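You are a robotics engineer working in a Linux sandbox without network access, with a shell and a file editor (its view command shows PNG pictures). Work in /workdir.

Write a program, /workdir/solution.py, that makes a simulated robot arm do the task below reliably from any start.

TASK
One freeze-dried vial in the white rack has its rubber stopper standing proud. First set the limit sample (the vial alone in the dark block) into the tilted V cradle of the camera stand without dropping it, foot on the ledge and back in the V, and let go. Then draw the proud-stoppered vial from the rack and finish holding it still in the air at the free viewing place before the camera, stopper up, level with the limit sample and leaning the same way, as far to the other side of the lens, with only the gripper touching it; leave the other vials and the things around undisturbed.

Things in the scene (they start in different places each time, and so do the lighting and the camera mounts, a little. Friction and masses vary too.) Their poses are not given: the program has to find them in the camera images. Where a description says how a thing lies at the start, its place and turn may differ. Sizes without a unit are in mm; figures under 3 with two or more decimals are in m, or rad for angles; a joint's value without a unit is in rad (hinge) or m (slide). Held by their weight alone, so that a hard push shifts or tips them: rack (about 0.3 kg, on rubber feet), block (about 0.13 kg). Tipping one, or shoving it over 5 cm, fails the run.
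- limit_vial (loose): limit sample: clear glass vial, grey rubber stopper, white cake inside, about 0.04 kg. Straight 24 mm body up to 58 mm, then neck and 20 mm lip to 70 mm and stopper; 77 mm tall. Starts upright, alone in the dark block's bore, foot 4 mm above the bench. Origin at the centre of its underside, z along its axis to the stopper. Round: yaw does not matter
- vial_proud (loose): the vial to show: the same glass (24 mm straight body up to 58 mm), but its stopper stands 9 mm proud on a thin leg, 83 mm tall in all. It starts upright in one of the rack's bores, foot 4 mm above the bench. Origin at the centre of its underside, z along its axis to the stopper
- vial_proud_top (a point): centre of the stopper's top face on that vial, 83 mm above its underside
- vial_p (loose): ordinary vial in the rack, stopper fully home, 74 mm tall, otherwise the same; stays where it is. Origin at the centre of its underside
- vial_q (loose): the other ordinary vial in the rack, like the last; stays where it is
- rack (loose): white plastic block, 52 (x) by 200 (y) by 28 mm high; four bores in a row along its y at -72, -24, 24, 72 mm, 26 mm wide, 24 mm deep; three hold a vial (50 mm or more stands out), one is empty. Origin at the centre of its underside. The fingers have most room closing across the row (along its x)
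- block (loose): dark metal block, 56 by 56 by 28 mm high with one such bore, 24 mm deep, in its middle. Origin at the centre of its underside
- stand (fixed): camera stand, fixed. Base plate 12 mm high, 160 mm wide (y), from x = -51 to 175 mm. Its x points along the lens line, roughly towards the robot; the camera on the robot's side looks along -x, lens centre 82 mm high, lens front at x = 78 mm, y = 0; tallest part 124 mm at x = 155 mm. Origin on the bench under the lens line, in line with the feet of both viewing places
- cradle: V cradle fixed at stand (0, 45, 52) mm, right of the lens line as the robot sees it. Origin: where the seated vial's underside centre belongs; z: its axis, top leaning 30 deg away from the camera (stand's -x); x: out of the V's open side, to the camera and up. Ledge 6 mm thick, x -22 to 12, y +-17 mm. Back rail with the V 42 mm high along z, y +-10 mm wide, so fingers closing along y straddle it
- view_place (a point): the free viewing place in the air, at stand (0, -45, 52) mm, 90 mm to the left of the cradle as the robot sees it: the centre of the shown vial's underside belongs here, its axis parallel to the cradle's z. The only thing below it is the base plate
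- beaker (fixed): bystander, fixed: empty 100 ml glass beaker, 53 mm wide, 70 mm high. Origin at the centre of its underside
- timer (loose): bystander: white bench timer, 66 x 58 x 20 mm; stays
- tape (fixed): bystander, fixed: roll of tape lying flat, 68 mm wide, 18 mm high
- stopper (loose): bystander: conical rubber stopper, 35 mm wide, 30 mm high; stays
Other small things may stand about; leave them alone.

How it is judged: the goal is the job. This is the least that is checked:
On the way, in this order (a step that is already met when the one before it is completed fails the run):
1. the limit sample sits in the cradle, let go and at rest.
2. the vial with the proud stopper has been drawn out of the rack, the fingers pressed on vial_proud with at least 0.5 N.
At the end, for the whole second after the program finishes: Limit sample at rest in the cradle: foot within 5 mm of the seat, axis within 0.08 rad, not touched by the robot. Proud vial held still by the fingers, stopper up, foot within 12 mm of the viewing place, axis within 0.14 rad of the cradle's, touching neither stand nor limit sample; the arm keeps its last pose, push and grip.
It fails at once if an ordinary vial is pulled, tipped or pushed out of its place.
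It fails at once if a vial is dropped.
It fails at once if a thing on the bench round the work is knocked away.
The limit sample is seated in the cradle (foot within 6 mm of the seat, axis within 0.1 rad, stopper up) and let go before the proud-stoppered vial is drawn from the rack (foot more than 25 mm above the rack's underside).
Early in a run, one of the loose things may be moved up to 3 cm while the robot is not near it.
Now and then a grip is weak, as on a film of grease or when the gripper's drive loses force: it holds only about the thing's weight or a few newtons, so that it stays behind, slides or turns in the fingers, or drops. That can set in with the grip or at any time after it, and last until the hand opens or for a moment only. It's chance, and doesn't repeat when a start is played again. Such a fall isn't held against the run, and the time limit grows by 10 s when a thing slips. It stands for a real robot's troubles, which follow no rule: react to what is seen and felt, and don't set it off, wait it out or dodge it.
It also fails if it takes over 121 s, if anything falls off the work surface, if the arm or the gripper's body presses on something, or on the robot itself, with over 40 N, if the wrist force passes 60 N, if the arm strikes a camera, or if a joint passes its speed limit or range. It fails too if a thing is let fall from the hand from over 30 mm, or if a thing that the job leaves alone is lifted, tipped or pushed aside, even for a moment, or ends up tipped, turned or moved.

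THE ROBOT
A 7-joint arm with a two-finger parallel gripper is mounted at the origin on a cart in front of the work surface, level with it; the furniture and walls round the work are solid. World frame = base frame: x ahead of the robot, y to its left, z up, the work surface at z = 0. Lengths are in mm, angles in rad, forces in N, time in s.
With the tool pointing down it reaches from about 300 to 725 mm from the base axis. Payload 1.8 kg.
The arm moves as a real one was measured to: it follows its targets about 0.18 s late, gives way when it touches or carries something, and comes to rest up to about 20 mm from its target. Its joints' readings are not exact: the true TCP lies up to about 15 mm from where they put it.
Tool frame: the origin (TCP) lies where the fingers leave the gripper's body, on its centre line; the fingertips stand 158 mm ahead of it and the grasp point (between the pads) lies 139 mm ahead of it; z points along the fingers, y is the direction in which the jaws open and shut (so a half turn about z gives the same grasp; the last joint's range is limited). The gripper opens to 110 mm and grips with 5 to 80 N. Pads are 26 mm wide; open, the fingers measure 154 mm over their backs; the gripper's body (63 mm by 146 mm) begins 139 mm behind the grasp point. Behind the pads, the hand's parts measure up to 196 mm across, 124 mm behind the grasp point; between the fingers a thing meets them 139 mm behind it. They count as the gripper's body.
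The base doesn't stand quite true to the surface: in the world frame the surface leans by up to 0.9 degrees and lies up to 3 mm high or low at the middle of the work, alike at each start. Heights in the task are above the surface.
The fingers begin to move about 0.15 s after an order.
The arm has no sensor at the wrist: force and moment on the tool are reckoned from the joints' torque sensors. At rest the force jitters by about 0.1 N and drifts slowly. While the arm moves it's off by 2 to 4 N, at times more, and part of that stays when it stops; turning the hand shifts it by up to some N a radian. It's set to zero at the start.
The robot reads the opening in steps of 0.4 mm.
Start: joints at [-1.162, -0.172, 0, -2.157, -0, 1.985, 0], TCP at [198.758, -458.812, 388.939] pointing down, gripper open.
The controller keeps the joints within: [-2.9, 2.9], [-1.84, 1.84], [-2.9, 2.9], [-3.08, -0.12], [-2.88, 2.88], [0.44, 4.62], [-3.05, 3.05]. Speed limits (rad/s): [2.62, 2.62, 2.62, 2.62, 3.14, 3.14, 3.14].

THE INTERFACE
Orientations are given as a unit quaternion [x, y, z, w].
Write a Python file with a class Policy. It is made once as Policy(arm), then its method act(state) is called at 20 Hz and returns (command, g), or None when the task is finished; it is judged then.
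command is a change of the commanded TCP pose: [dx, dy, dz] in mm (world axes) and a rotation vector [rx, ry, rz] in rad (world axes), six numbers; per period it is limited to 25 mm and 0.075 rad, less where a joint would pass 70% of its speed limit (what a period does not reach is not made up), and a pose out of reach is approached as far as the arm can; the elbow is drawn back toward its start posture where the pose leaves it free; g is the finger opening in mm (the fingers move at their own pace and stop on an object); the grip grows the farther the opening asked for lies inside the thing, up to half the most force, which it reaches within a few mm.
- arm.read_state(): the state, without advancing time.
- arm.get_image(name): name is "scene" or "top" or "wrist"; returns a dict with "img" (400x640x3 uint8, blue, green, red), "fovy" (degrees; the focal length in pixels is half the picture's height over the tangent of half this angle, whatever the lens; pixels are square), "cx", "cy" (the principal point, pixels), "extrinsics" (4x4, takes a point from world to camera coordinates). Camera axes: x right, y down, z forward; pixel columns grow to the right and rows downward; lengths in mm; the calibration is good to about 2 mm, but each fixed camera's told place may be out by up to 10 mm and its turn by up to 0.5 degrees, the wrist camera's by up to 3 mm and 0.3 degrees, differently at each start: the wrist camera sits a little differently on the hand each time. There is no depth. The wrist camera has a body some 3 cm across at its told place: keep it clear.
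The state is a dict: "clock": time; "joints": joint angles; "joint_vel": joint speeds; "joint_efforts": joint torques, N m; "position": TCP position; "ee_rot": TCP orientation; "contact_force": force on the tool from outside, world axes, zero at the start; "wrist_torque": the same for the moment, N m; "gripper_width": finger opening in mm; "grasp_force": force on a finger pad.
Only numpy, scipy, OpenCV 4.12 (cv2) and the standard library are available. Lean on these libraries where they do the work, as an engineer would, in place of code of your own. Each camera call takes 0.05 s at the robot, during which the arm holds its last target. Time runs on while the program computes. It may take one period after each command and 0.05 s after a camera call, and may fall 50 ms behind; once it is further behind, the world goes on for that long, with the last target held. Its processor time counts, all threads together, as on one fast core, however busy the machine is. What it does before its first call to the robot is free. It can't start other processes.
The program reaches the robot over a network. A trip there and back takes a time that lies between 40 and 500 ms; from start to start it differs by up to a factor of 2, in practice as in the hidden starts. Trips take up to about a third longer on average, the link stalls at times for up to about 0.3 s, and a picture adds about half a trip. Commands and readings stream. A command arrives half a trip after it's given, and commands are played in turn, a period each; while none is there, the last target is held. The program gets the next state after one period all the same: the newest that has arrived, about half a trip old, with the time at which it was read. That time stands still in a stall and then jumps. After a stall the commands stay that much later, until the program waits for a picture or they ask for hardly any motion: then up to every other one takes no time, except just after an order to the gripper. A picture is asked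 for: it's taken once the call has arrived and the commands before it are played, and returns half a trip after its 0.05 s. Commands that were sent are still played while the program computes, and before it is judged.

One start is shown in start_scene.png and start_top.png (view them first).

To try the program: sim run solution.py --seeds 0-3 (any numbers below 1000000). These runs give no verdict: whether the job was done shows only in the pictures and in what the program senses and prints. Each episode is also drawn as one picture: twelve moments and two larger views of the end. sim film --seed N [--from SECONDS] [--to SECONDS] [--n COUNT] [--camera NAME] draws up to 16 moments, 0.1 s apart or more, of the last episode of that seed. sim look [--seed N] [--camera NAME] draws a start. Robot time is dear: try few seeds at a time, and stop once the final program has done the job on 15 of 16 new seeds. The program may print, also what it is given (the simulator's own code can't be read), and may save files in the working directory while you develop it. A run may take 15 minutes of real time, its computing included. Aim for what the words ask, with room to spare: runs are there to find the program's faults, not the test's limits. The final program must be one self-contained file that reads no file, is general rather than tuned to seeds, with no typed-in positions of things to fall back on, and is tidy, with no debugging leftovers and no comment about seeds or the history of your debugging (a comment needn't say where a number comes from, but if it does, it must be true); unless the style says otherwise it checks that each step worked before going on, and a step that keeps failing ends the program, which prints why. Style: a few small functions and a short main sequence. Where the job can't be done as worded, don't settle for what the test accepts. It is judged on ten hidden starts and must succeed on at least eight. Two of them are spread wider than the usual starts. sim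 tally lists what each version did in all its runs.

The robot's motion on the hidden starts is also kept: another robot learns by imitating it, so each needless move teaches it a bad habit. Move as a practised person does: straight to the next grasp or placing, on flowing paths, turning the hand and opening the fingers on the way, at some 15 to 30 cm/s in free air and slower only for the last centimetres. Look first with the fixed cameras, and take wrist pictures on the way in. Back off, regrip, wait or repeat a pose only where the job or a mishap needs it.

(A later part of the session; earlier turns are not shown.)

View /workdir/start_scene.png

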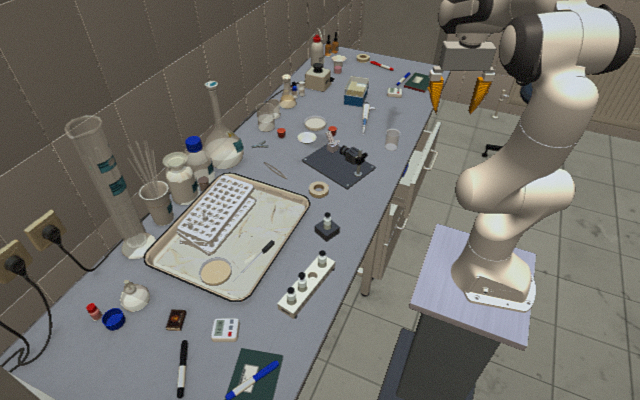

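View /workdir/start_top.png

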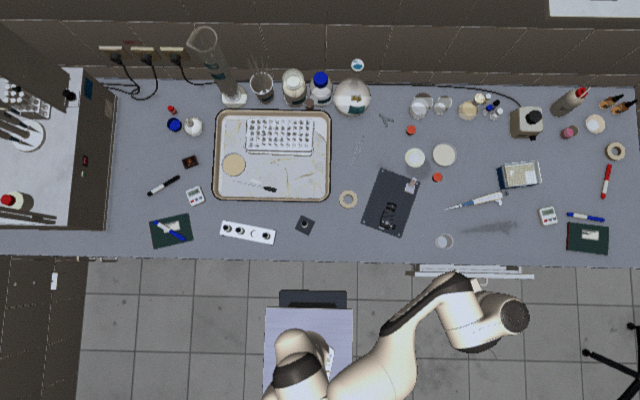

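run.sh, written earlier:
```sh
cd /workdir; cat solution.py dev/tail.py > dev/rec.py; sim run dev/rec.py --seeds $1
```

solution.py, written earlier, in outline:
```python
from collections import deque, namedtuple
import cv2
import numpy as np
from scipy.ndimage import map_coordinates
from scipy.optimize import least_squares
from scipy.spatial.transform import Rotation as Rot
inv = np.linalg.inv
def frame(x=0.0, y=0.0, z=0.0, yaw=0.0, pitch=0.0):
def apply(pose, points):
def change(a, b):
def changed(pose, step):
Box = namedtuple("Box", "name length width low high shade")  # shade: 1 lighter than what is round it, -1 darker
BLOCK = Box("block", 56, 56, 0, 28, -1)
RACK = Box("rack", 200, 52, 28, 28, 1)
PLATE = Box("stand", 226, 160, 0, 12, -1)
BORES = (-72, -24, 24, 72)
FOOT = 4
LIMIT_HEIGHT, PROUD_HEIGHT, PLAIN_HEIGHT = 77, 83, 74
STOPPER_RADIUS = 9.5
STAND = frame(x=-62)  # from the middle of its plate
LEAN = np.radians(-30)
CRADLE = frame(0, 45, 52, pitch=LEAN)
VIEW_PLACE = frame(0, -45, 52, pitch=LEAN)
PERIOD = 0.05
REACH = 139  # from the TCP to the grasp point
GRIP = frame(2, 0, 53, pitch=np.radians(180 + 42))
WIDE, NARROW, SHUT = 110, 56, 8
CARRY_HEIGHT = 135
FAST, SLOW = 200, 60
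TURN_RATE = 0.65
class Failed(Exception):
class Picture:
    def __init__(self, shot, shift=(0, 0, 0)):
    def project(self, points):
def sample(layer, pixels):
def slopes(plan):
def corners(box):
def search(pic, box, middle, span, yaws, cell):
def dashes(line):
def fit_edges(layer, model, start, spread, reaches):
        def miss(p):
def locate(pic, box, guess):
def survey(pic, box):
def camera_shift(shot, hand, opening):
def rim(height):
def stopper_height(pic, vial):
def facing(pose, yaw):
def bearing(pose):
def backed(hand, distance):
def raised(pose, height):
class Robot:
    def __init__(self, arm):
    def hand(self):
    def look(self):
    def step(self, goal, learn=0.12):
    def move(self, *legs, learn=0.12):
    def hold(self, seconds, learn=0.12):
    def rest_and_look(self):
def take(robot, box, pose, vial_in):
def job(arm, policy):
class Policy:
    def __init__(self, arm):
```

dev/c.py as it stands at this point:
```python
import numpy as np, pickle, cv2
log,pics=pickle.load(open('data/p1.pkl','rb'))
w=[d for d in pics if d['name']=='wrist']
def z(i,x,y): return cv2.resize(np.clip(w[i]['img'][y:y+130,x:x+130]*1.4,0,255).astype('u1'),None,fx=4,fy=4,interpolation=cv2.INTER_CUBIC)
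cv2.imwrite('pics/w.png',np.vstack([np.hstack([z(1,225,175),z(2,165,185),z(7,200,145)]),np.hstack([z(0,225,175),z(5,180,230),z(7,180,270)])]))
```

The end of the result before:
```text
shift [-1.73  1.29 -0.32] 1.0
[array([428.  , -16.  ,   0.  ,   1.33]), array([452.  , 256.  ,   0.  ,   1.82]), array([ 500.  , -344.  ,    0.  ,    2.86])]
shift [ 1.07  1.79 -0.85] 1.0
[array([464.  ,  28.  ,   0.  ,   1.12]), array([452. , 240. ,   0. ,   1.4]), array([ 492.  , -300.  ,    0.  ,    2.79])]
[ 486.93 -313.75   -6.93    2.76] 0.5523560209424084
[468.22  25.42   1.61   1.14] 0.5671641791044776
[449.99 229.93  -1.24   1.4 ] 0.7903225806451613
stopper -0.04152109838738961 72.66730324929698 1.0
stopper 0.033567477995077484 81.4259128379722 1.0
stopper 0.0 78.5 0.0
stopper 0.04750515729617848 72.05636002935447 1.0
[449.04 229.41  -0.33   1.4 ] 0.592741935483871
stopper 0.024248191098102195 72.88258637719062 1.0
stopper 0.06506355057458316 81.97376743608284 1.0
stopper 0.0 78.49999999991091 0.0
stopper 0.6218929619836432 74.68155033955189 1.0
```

```bash
cd /workdir; bash dev/run.sh 0-1
```

```text
seed 0: ran (36.86 s, 0.49 s of it while the program computed)
  peaks (forces smoothed over 0.04 s; joint_speed as a share of its limit): {'wrist_N': 4.98, 'joint_speed': 0.56}
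  printed:
    shift [ 1.07  1.79 -0.77] 1.0
    [464.    28.     0.     1.12] [452.   240.     0.    -1.75] [ 492.   -300.      0.      2.79]
    block [468.19  25.3    3.37   1.14] 0.9253731343283582
    grasp [ 0.51  3.88  4.97 -0.01  0.   -0.  ] 20.790000000000003 39.697469647508115
    plate [ 487.95 -312.75   -4.96    2.76] 0.5026178010471204
    seat [[ 1.   -0.01  0.    2.72]
     [ 0.01  1.    0.01 -1.48]
     [-0.   -0.01  1.    7.97]
     [ 0.    0.    0.    1.  ]]
    rack [445.01 226.29  -0.9   -1.73] 0.9758064516129032
    stopper 0.2750841591432242 72.86793253491082 1.0
    stopper 0.45999997232107054 82.14528671909117 1.0
    stopper 1.637503566067735 79.61431658954425 0.2692307692307692
    stopper 0.3815678413601713 73.57179464700715 1.0
    rack [446.76 228.03   1.17  -1.73] 0.9596774193548387
    grasp [-0.1  -2.25  2.21  0.    0.    0.  ] 20.790000000000003 39.99457559402799
    TAG 014934
seed 1: ran (36.71 s, 0.57 s of it while the program computed)
  peaks (forces smoothed over 0.04 s; joint_speed as a share of its limit): {'wrist_N': 7.25, 'joint_speed': 0.65}
  printed:
    shift [-1.73  1.28 -0.33] 1.0
    [428.   -16.     0.     1.33] [452.   256.     0.    -1.33] [ 500.   -344.      0.      2.86]
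    block [440.3  -33.11   2.69   1.3 ] 0.8731343283582089
    grasp [-0.18  1.88  1.22 -0.01  0.    0.  ] 20.790000000000003 39.86982504255138
    plate [ 507.66 -375.74   -5.65    2.88] 0.5157068062827225
    seat [[ 1.   -0.02 -0.    3.63]
     [ 0.02  1.    0.02 -6.5 ]
     [ 0.   -0.02  1.    5.03]
     [ 0.    0.    0.    1.  ]]
    rack [460.01 229.04  -2.    -1.31] 0.9395161290322581
    stopper 0.19732598612124 81.41359993436643 1.0
    stopper 0.2472668823911814 73.07881677232808 0.8846153846153846
    stopper 0.08567506042045184 80.41562199904523 0.3076923076923077
    stopper 0.2476041129021139 73.85647487283494 1.0
    rack [461.83 230.27   0.93  -1.31] 0.7096774193548387
    grasp [ 0.18 -2.82 -0.14 -0.01  0.01 -0.01] 20.790000000000003 39.71776507445611
    TAG 979751
seed 0 drawn, picture: /workdir/pics/film_5_0.png
seed 1 drawn, picture: /workdir/pics/film_5_1.png
2 run
```

```bash
cd /workdir; cat > dev/show.py <<'E'
import sys; sys.path.insert(0,'.')
import numpy as np,pickle,cv2
rows=[]
for tag in sys.argv[1:]:
    log,pics=pickle.load(open(f'data/r{tag}.pkl','rb'))
    w=[p for p in pics if p['name']=='wrist'][1:]
    t=[]
    for p in w:
        im=cv2.resize(np.clip(p['img'][100:310,205:395]*1.3,0,255).astype('u1'),None,fx=2,fy=2,interpolation=cv2.INTER_CUBIC);cv2.putText(im,'%.1f'%p['st']['clock'],(5,15),0,.5,(0,255,255));t.append(im)
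    t+= [t[0]*0]*(-len(t)%5)
    rows+=[np.hstack(t[i:i+5]) for i in range(0,len(t),5)]
cv2.imwrite('pics/w.png',np.vstack(rows))
E
python3 dev/show.py 014934 979751
cat > dev/lg.py <<'E'
import sys; sys.path.insert(0,'.')
from solution import *
import pickle
np.set_printoptions(precision=1,suppress=True,linewidth=220,sign=' ',floatmode='fixed')
log,pics=pickle.load(open(f'data/r{sys.argv[1]}.pkl','rb'))
a,b,n=map(float,sys.argv[2:5])
K={p['k'] for p in pics}
for i,(st,g,t,sag,o) in enumerate(log):
    if i in K and a<=st['clock']<=b: print('--pic')
    if a<=st['clock']<=b and i%n==0:
        T=frame(*st['position']);T[:3,:3]=Rot.from_quat(st['ee_rot']).as_matrix();T=T@frame(z=139)
        print('%.2f'%st['clock'],g[:3,3],'err',change(g,T)*[1,1,1,1e3,1e3,1e3],'sag',sag[:3],'F',st['contact_force'],'%d %.1f %.0f'%(o,st['gripper_width'],st['grasp_force']))
E
python3 dev/lg.py 979751 4.5 19 3
```

View /workdir/pics/w.png

View /workdir/pics/film_5_0.png

```text
4.87 [ 404.8   40.4  125.2] err [-3.7  4.7  2.1  4.5  0.6 21.8] sag [-0.4  0.1  0.2] F [-0.5  4.4  3.9] 56 110.0 0
5.03 [ 410.1   30.8  119.4] err [-9.6 14.3  6.8  6.7  3.9 20.8] sag [-0.9  0.3 -0.3] F [-0.6  3.7  3.5] 56 110.0 0
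5.17 [ 416.4   19.2  112.4] err [-15.9  25.7  13.9   6.3   3.8  20.7] sag [-1.3  0.4 -0.6] F [-0.9  4.0  3.7] 56 110.0 0
5.33 [ 422.7    7.5  104.0] err [-21.3  34.7  23.3  -2.8   0.4  16.9] sag [-1.5  0.2 -0.5] F [-1.2  6.4  3.5] 56 80.9 0
5.45 [426.7  -0.9  96.3] err [-24.8  36.3  30.8 -13.3   3.1   6.0] sag [-2.2 -0.6  0.4] F [-2.2  4.2  3.6] 56 57.8 0
5.60 [429.2  -6.8  89.2] err [-22.7  30.6  34.4 -21.4   6.5  -5.3] sag [-3.6 -1.3  2.1] F [-3.7  6.2  2.5] 56 55.9 0
5.77 [432.0 -13.3  81.3] err [-16.5  23.8  34.9 -21.7   7.6 -11.4] sag [-4.1 -2.1  3.3] F [-0.9  3.9  3.5] 56 55.9 0
5.92 [434.7 -19.8  73.5] err [-12.3  19.6  33.4 -16.7  10.4 -15.8] sag [-4.0 -2.9  4.0] F [-2.2  6.3  2.6] 56 55.9 0
6.07 [437.1 -25.5  66.7] err [-10.7  20.0  31.9  -9.2  12.3 -16.9] sag [-4.0 -3.1  4.6] F [ 0.0  4.8  2.8] 56 55.9 0
6.22 [438.8 -29.6  61.8] err [ -8.6  21.3  28.6  -2.8  11.1 -13.5] sag [-3.8 -2.9  4.7] F [-2.5  5.3  2.9] 56 55.9 0
6.35 [439.5 -31.3  59.7] err [ -6.8  19.6  23.6   0.7  10.0 -11.2] sag [-3.6 -2.3  4.7] F [-3.1  4.8  1.9] 56 55.9 0
6.52 [439.5 -31.3  59.7] err [-3.9 13.9 14.9  2.0  7.4 -7.7] sag [-3.4 -1.6  4.9] F [-0.0  4.4  2.5] 56 55.9 0
6.65 [439.5 -31.3  59.7] err [-2.0  8.7  8.5  1.9  5.9 -6.2] sag [-3.3 -1.5  4.8] F [ 0.4  6.1  3.0] 8 55.9 0
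6.81 [439.5 -31.3  59.7] err [-0.6  3.5  3.6  0.2  4.9 -5.8] sag [-3.3 -1.5  4.8] F [ 0.2  5.4  3.0] 8 55.9 0
6.97 [439.5 -31.3  59.7] err [-0.1  1.0  2.1 -2.2  3.6 -5.3] sag [-3.3 -1.5  4.8] F [ 0.6  6.0  2.9] 8 55.9 0
7.11 [439.5 -31.3  59.7] err [-0.1  1.2  1.9 -3.6  2.7 -4.0] sag [-3.3 -1.5  4.8] F [ 0.3  5.5  2.8] 8 55.9 0
7.28 [439.5 -31.3  59.7] err [-0.2  1.9  1.5 -4.4  1.7 -2.3] sag [-3.3 -1.5  4.8] F [-0.7  5.2  3.3] 8 26.8 1
7.38 [439.5 -31.3  59.7] err [-0.3  1.9  1.3 -5.5  1.3 -1.6] sag [-3.3 -1.5  4.8] F [-1.0  4.6  4.7] 8 20.8 40
7.56 [439.5 -31.3  59.7] err [-0.2  1.9  1.3 -7.9  0.4  0.2] sag [-3.3 -1.5  4.8] F [-3.0  5.1  6.1] 8 20.8 40
--pic
8.28 [439.5 -31.3  61.0] err [-0.1  1.8 -0.1 -9.7 -1.2  4.5] sag [-3.3 -1.1  5.1] F [-4.1  5.3  9.1] 8 20.8 40
8.43 [439.5 -31.3  66.7] err [-0.1  1.8 -5.9 -9.1 -1.1  4.3] sag [-3.4 -0.7  5.3] F [-4.1  5.2  9.2] 8 20.8 40
8.56 [439.5 -31.3  75.5] err [ -0.1   1.8 -14.7  -9.1  -1.1   4.3] sag [-3.4 -0.4  5.5] F [-4.1  5.2  9.3] 8 20.8 40
8.70 [439.5 -31.3  85.6] err [ -0.1   1.7 -24.7  -9.2  -1.1   4.5] sag [-3.4 -0.2  5.6] F [-4.2  5.3  8.6] 8 20.8 40
8.88 [439.5 -31.3  95.0] err [  0.2   1.2 -33.7  -4.3  -0.4   3.3] sag [-3.4 -0.1  5.7] F [-2.0  4.9  3.0] 8 20.8 40
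9.03 [439.5 -31.3 111.8] err [  2.8   0.5 -45.8   7.6  -6.8   1.1] sag [-2.8 -0.2  6.0] F [-1.6  4.4  0.5] 8 20.8 40
9.12 [439.5 -31.3 138.7] err [  4.1   0.3 -67.6  14.3 -12.3  -1.5] sag [-2.8 -0.2  6.0] F [-2.1  2.6  1.8] 8 20.8 40
9.32 [439.9 -33.0 165.4] err [  3.5   2.7 -81.7  19.4 -20.6 -14.1] sag [-2.8 -0.2  6.0] F [-1.9  5.7  1.7] 8 20.8 40
9.48 [442.1 -43.9 182.8] err [  1.1  14.7 -87.9  12.0 -36.5 -43.5] sag [-2.8 -0.2  6.0] F [ 0.0  3.4  0.3] 8 20.8 40
9.61 [446.0 -63.3 184.4] err [ -4.0  33.6 -75.0  -8.2 -55.6 -90.1] sag [-2.8 -0.2  6.0] F [-1.0  5.0  2.5] 8 20.8 40
9.78 [451.4 -89.8 184.2] err [ -10.8   60.0  -53.1  -32.1  -78.5 -150.1] sag [-2.8 -0.2  6.0] F [-3.5  3.8  1.4] 8 20.8 40
9.89 [ 457.9 -121.7  184.0] err [ -16.7   91.0  -38.1  -61.5 -107.2 -220.8] sag [-2.8 -0.2  6.0] F [-2.5  5.8 -0.2] 8 20.8 40
10.07 [ 465.2 -157.5  183.7] err [ -18.3  118.0  -14.1  -82.5 -136.4 -277.4] sag [-2.8 -0.2  6.0] F [-0.3  4.9  2.7] 8 20.8 40
10.21 [ 472.9 -195.6  183.4] err [ -23.3  137.9   -3.2 -116.3 -157.0 -341.6] sag [-2.8 -0.2  6.0] F [ 0.2  4.2  0.4] 8 20.8 40
10.37 [ 480.8 -234.4  183.1] err [ -26.0  145.6    2.8 -139.2 -175.8 -374.7] sag [-2.8 -0.2  6.0] F [ 0.5  5.3  2.3] 8 20.8 40
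10.53 [ 488.5 -272.3  182.8] err [ -29.0  145.1    3.8 -144.3 -179.8 -383.5] sag [-2.8 -0.2  6.0] F [-1.9  6.5  0.7] 8 20.8 40
10.68 [ 495.7 -307.8  182.6] err [ -33.9  146.3    2.0 -144.4 -181.0 -386.5] sag [-2.8 -0.2  6.0] F [-0.5  4.2  1.2] 8 20.8 40
10.82 [ 502.1 -339.2  182.3] err [ -38.3  142.5    0.4 -143.4 -173.7 -373.7] sag [-2.8 -0.2  6.0] F [ 0.7  6.1  1.1] 8 20.8 40
10.98 [ 507.3 -365.0  182.1] err [ -36.1  128.9    0.3 -118.2 -159.2 -329.6] sag [-2.8 -0.2  6.0] F [ 0.4  5.2  1.8] 8 20.8 40
11.10 [ 511.1 -383.6  182.0] err [ -31.9  118.8    0.6 -105.2 -161.3 -301.7] sag [-2.8 -0.2  6.0] F [ 0.0  5.1 -0.3] 8 20.8 40
11.28 [ 513.1 -393.5  181.9] err [ -26.6   85.4   -2.4  -74.8 -122.8 -223.5] sag [-2.8 -0.2  6.0] F [ 1.0  2.7  0.6] 8 20.8 40
--pic
11.43 [ 513.6 -394.8  181.6] err [ -19.9   57.6   -3.4  -47.3  -87.1 -151.8] sag [-2.9 -0.5  4.8] F [ 0.6  3.6 -0.2] 8 20.8 40
12.22 [ 517.3 -397.6  177.4] err [ -2.1   1.8  -5.7  -4.9 -15.4 -19.0] sag [-2.3 -0.9  1.9] F [ 2.1  4.5  0.6] 8 20.8 40
12.36 [ 524.5 -403.0  169.2] err [ -9.0   7.5   2.6  -4.8 -15.5 -19.9] sag [-2.9 -0.2  0.1] F [ 1.5  4.2  1.2] 8 20.8 40
12.44 [ 533.9 -410.1  158.5] err [-18.4  14.6  13.4  -4.8 -15.5 -21.8] sag [-3.3  0.2 -1.1] F [ 1.5  4.1  1.4] 8 20.8 40
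12.65 [ 544.5 -418.1  146.5] err [-28.9  23.3  26.1  -2.1 -13.5 -21.6] sag [-3.6  0.7 -1.7] F [ 0.8  5.5  1.9] 8 20.8 40
12.82 [ 555.0 -426.0  134.6] err [-36.7  30.2  39.0   0.0 -11.9 -17.2] sag [-3.6  0.7 -1.7] F [ 0.4  5.7  1.3] 8 20.8 40
12.96 [ 564.3 -432.9  123.9] err [-40.4  32.6  46.0  -0.7  -8.9 -12.7] sag [-3.6  0.7 -1.7] F [ 1.8  5.9  1.5] 8 20.8 40
13.12 [ 571.6 -438.2  114.5] err [-38.6  30.4  45.3  -0.2  -3.2  -7.9] sag [-3.6  0.7 -1.7] F [ 1.1  5.0  0.6] 8 20.8 40
13.25 [ 575.6 -440.9  108.0] err [-33.9  26.3  40.3   2.2   2.3  -4.6] sag [-3.6  0.7 -1.7] F [ 3.0  7.2  1.7] 8 20.8 40
13.37 [ 576.5 -441.2  104.8] err [-27.2  20.9  33.2   4.6   6.4  -2.1] sag [-3.6  0.7 -1.7] F [ 2.5  4.8  1.1] 8 20.8 40
13.53 [ 577.2 -441.4  102.0] err [-18.1  13.7  23.3   6.9  10.3   0.3] sag [-3.9  1.2 -2.4] F [ 2.8  5.6  0.7] 8 20.8 40
13.69 [ 577.7 -441.5  100.3] err [-10.1   7.7  13.9   9.3  12.1   1.9] sag [-4.4  2.0 -3.1] F [ 1.8  6.2  0.2] 8 20.8 40
13.81 [ 577.8 -441.5  100.0] err [-6.1  5.2  8.1 11.7 12.9  2.6] sag [-4.5  2.3 -3.7] F [ 3.1  5.5 -0.5] 8 20.8 40
14.01 [ 577.9 -441.6   99.5] err [-2.9  4.0  3.4 15.8 12.7  3.2] sag [-4.5  2.3 -3.7] F [ 1.6  6.0 -0.2] 8 20.8 40
14.17 [ 578.2 -441.6   98.4] err [-2.2  4.1  4.0 18.2 10.7  3.3] sag [-4.5  2.3 -3.7] F [ 1.5  6.1  0.6] 8 20.8 40
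14.31 [ 578.5 -441.7   97.0] err [-2.3  4.4  5.2 20.3  9.3  2.9] sag [-4.5  2.3 -3.7] F [ 1.4  6.1  0.4] 8 20.8 40
14.44 [ 579.0 -441.9   95.3] err [-2.5  4.8  6.9 22.1  7.9  2.7] sag [-4.5  2.3 -3.7] F [ 0.8  5.9 -0.2] 8 20.8 40
14.61 [ 579.5 -442.0   93.5] err [-2.7  5.5  8.5 24.4  6.5  2.8] sag [-4.5  2.3 -3.7] F [ 1.4  6.2 -0.1] 8 20.8 40
14.75 [ 579.9 -442.1   91.7] err [-2.6  5.8  9.8 25.4  4.8  2.7] sag [-4.5  2.3 -3.7] F [ 1.4  5.9  0.9] 8 20.8 40
14.92 [ 580.3 -442.2   90.1] err [-2.2  5.9 10.9 26.2  2.4  2.5] sag [-4.5  2.3 -3.7] F [ 0.5  6.8  1.6] 8 20.8 40
15.03 [ 580.7 -442.3   88.8] err [-1.8  5.9 11.7 26.7  0.7  2.4] sag [-4.5  2.3 -3.7] F [ 0.8  5.6  1.9] 8 20.8 40
15.18 [ 580.9 -442.4   88.0] err [-1.1  5.9 11.9 26.8 -1.3  2.8] sag [-4.5  2.3 -3.7] F [ 0.6  4.8  3.1] 8 20.8 40
15.36 [ 580.9 -442.4   87.8] err [-0.3  5.7 11.6 26.3 -2.5  4.2] sag [-4.5  2.3 -3.7] F [-0.4  5.8  3.7] 8 20.8 40
15.50 [ 580.9 -442.4   87.8] err [-0.4  5.7 11.6 26.4 -2.5  5.3] sag [-4.5  2.3 -3.7] F [-0.1  5.5  3.9] 8 20.8 40
15.67 [ 580.9 -442.4   87.8] err [-0.4  5.8 11.5 26.6 -2.6  6.4] sag [-4.5  2.3 -3.7] F [-0.4  5.3  4.2] 8 20.8 40
15.81 [ 580.9 -442.4   87.8] err [-0.4  5.8 11.5 26.7 -2.6  7.3] sag [-4.5  2.3 -3.7] F [-0.6  5.6  4.3] 8 20.8 40
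15.97 [ 580.9 -442.4   87.8] err [-0.4  5.8 11.5 26.7 -2.6  8.3] sag [-4.5  2.3 -3.7] F [-1.0  5.6  4.3] 8 20.8 40
--pic
16.70 [ 580.9 -442.4   87.8] err [-0.4  5.8 11.5 26.8 -2.7 11.4] sag [-4.5  2.3 -3.7] F [-1.4  5.3  4.7] 56 20.8 40
16.84 [ 580.9 -442.4   87.8] err [-0.4  5.8 11.5 26.8 -2.7 11.5] sag [-4.5  2.3 -3.7] F [-1.4  5.3  4.7] 56 20.8 40
17.01 [ 580.9 -442.4   87.8] err [-0.4  5.8 11.5 26.8 -2.7 11.5] sag [-4.5  2.3 -3.7] F [-1.4  5.3  4.7] 56 20.8 40
17.15 [ 580.4 -442.2   90.5] err [ 0.2  5.7  7.2 26.7 -2.0 12.2] sag [-4.6  3.6 -1.3] F [-0.1  5.9  1.8] 56 45.4 0
17.30 [ 577.9 -441.6  102.6] err [  2.8   5.2 -10.1  27.5   0.1  13.0] sag [-4.7  5.1 -0.1] F [ 1.1  4.7  1.3] 56 55.6 0
17.41 [ 574.3 -440.6  120.0] err [  6.4   4.3 -29.8  28.0   1.1  13.4] sag [-4.7  5.8 -0.2] F [ 1.8  5.0  0.4] 56 55.9 0
17.58 [ 570.6 -439.6  137.9] err [ 10.2   2.6 -48.0  25.8   1.0  14.7] sag [-4.7  5.8 -0.2] F [ 2.0  5.7  0.9] 56 55.9 0
17.73 [ 567.8 -438.8  151.6] err [ 13.6  -0.0 -60.3  20.0   0.4  17.1] sag [-4.7  5.8 -0.2] F [ 1.7  7.1  0.1] 56 55.9 0
17.89 [ 566.9 -438.6  156.3] err [ 16.9  -4.5 -57.9   8.9  -6.2  19.2] sag [-4.7  5.8 -0.2] F [ 2.1  6.6  0.2] 56 55.9 0
--pic
18.62 [ 566.9 -438.6  166.6] err [ 13.3  -8.0 -11.9  -9.2 -25.9  20.2] sag [-0.4  3.2 -0.6] F [ 0.5  5.2  0.7] 110 55.9 0
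18.73 [ 566.8 -438.2  185.9] err [ 13.3  -8.3 -31.2  -9.2 -25.2  18.9] sag [ 0.7  2.6 -0.8] F [ 1.0  4.8  0.4] 110 55.9 0
18.90 [ 566.1 -433.3  196.0] err [ 14.0 -13.2 -41.3 -12.9 -21.2   0.8] sag [ 0.7  2.6 -0.8] F [ 1.1  4.7  0.6] 110 55.9 0
```

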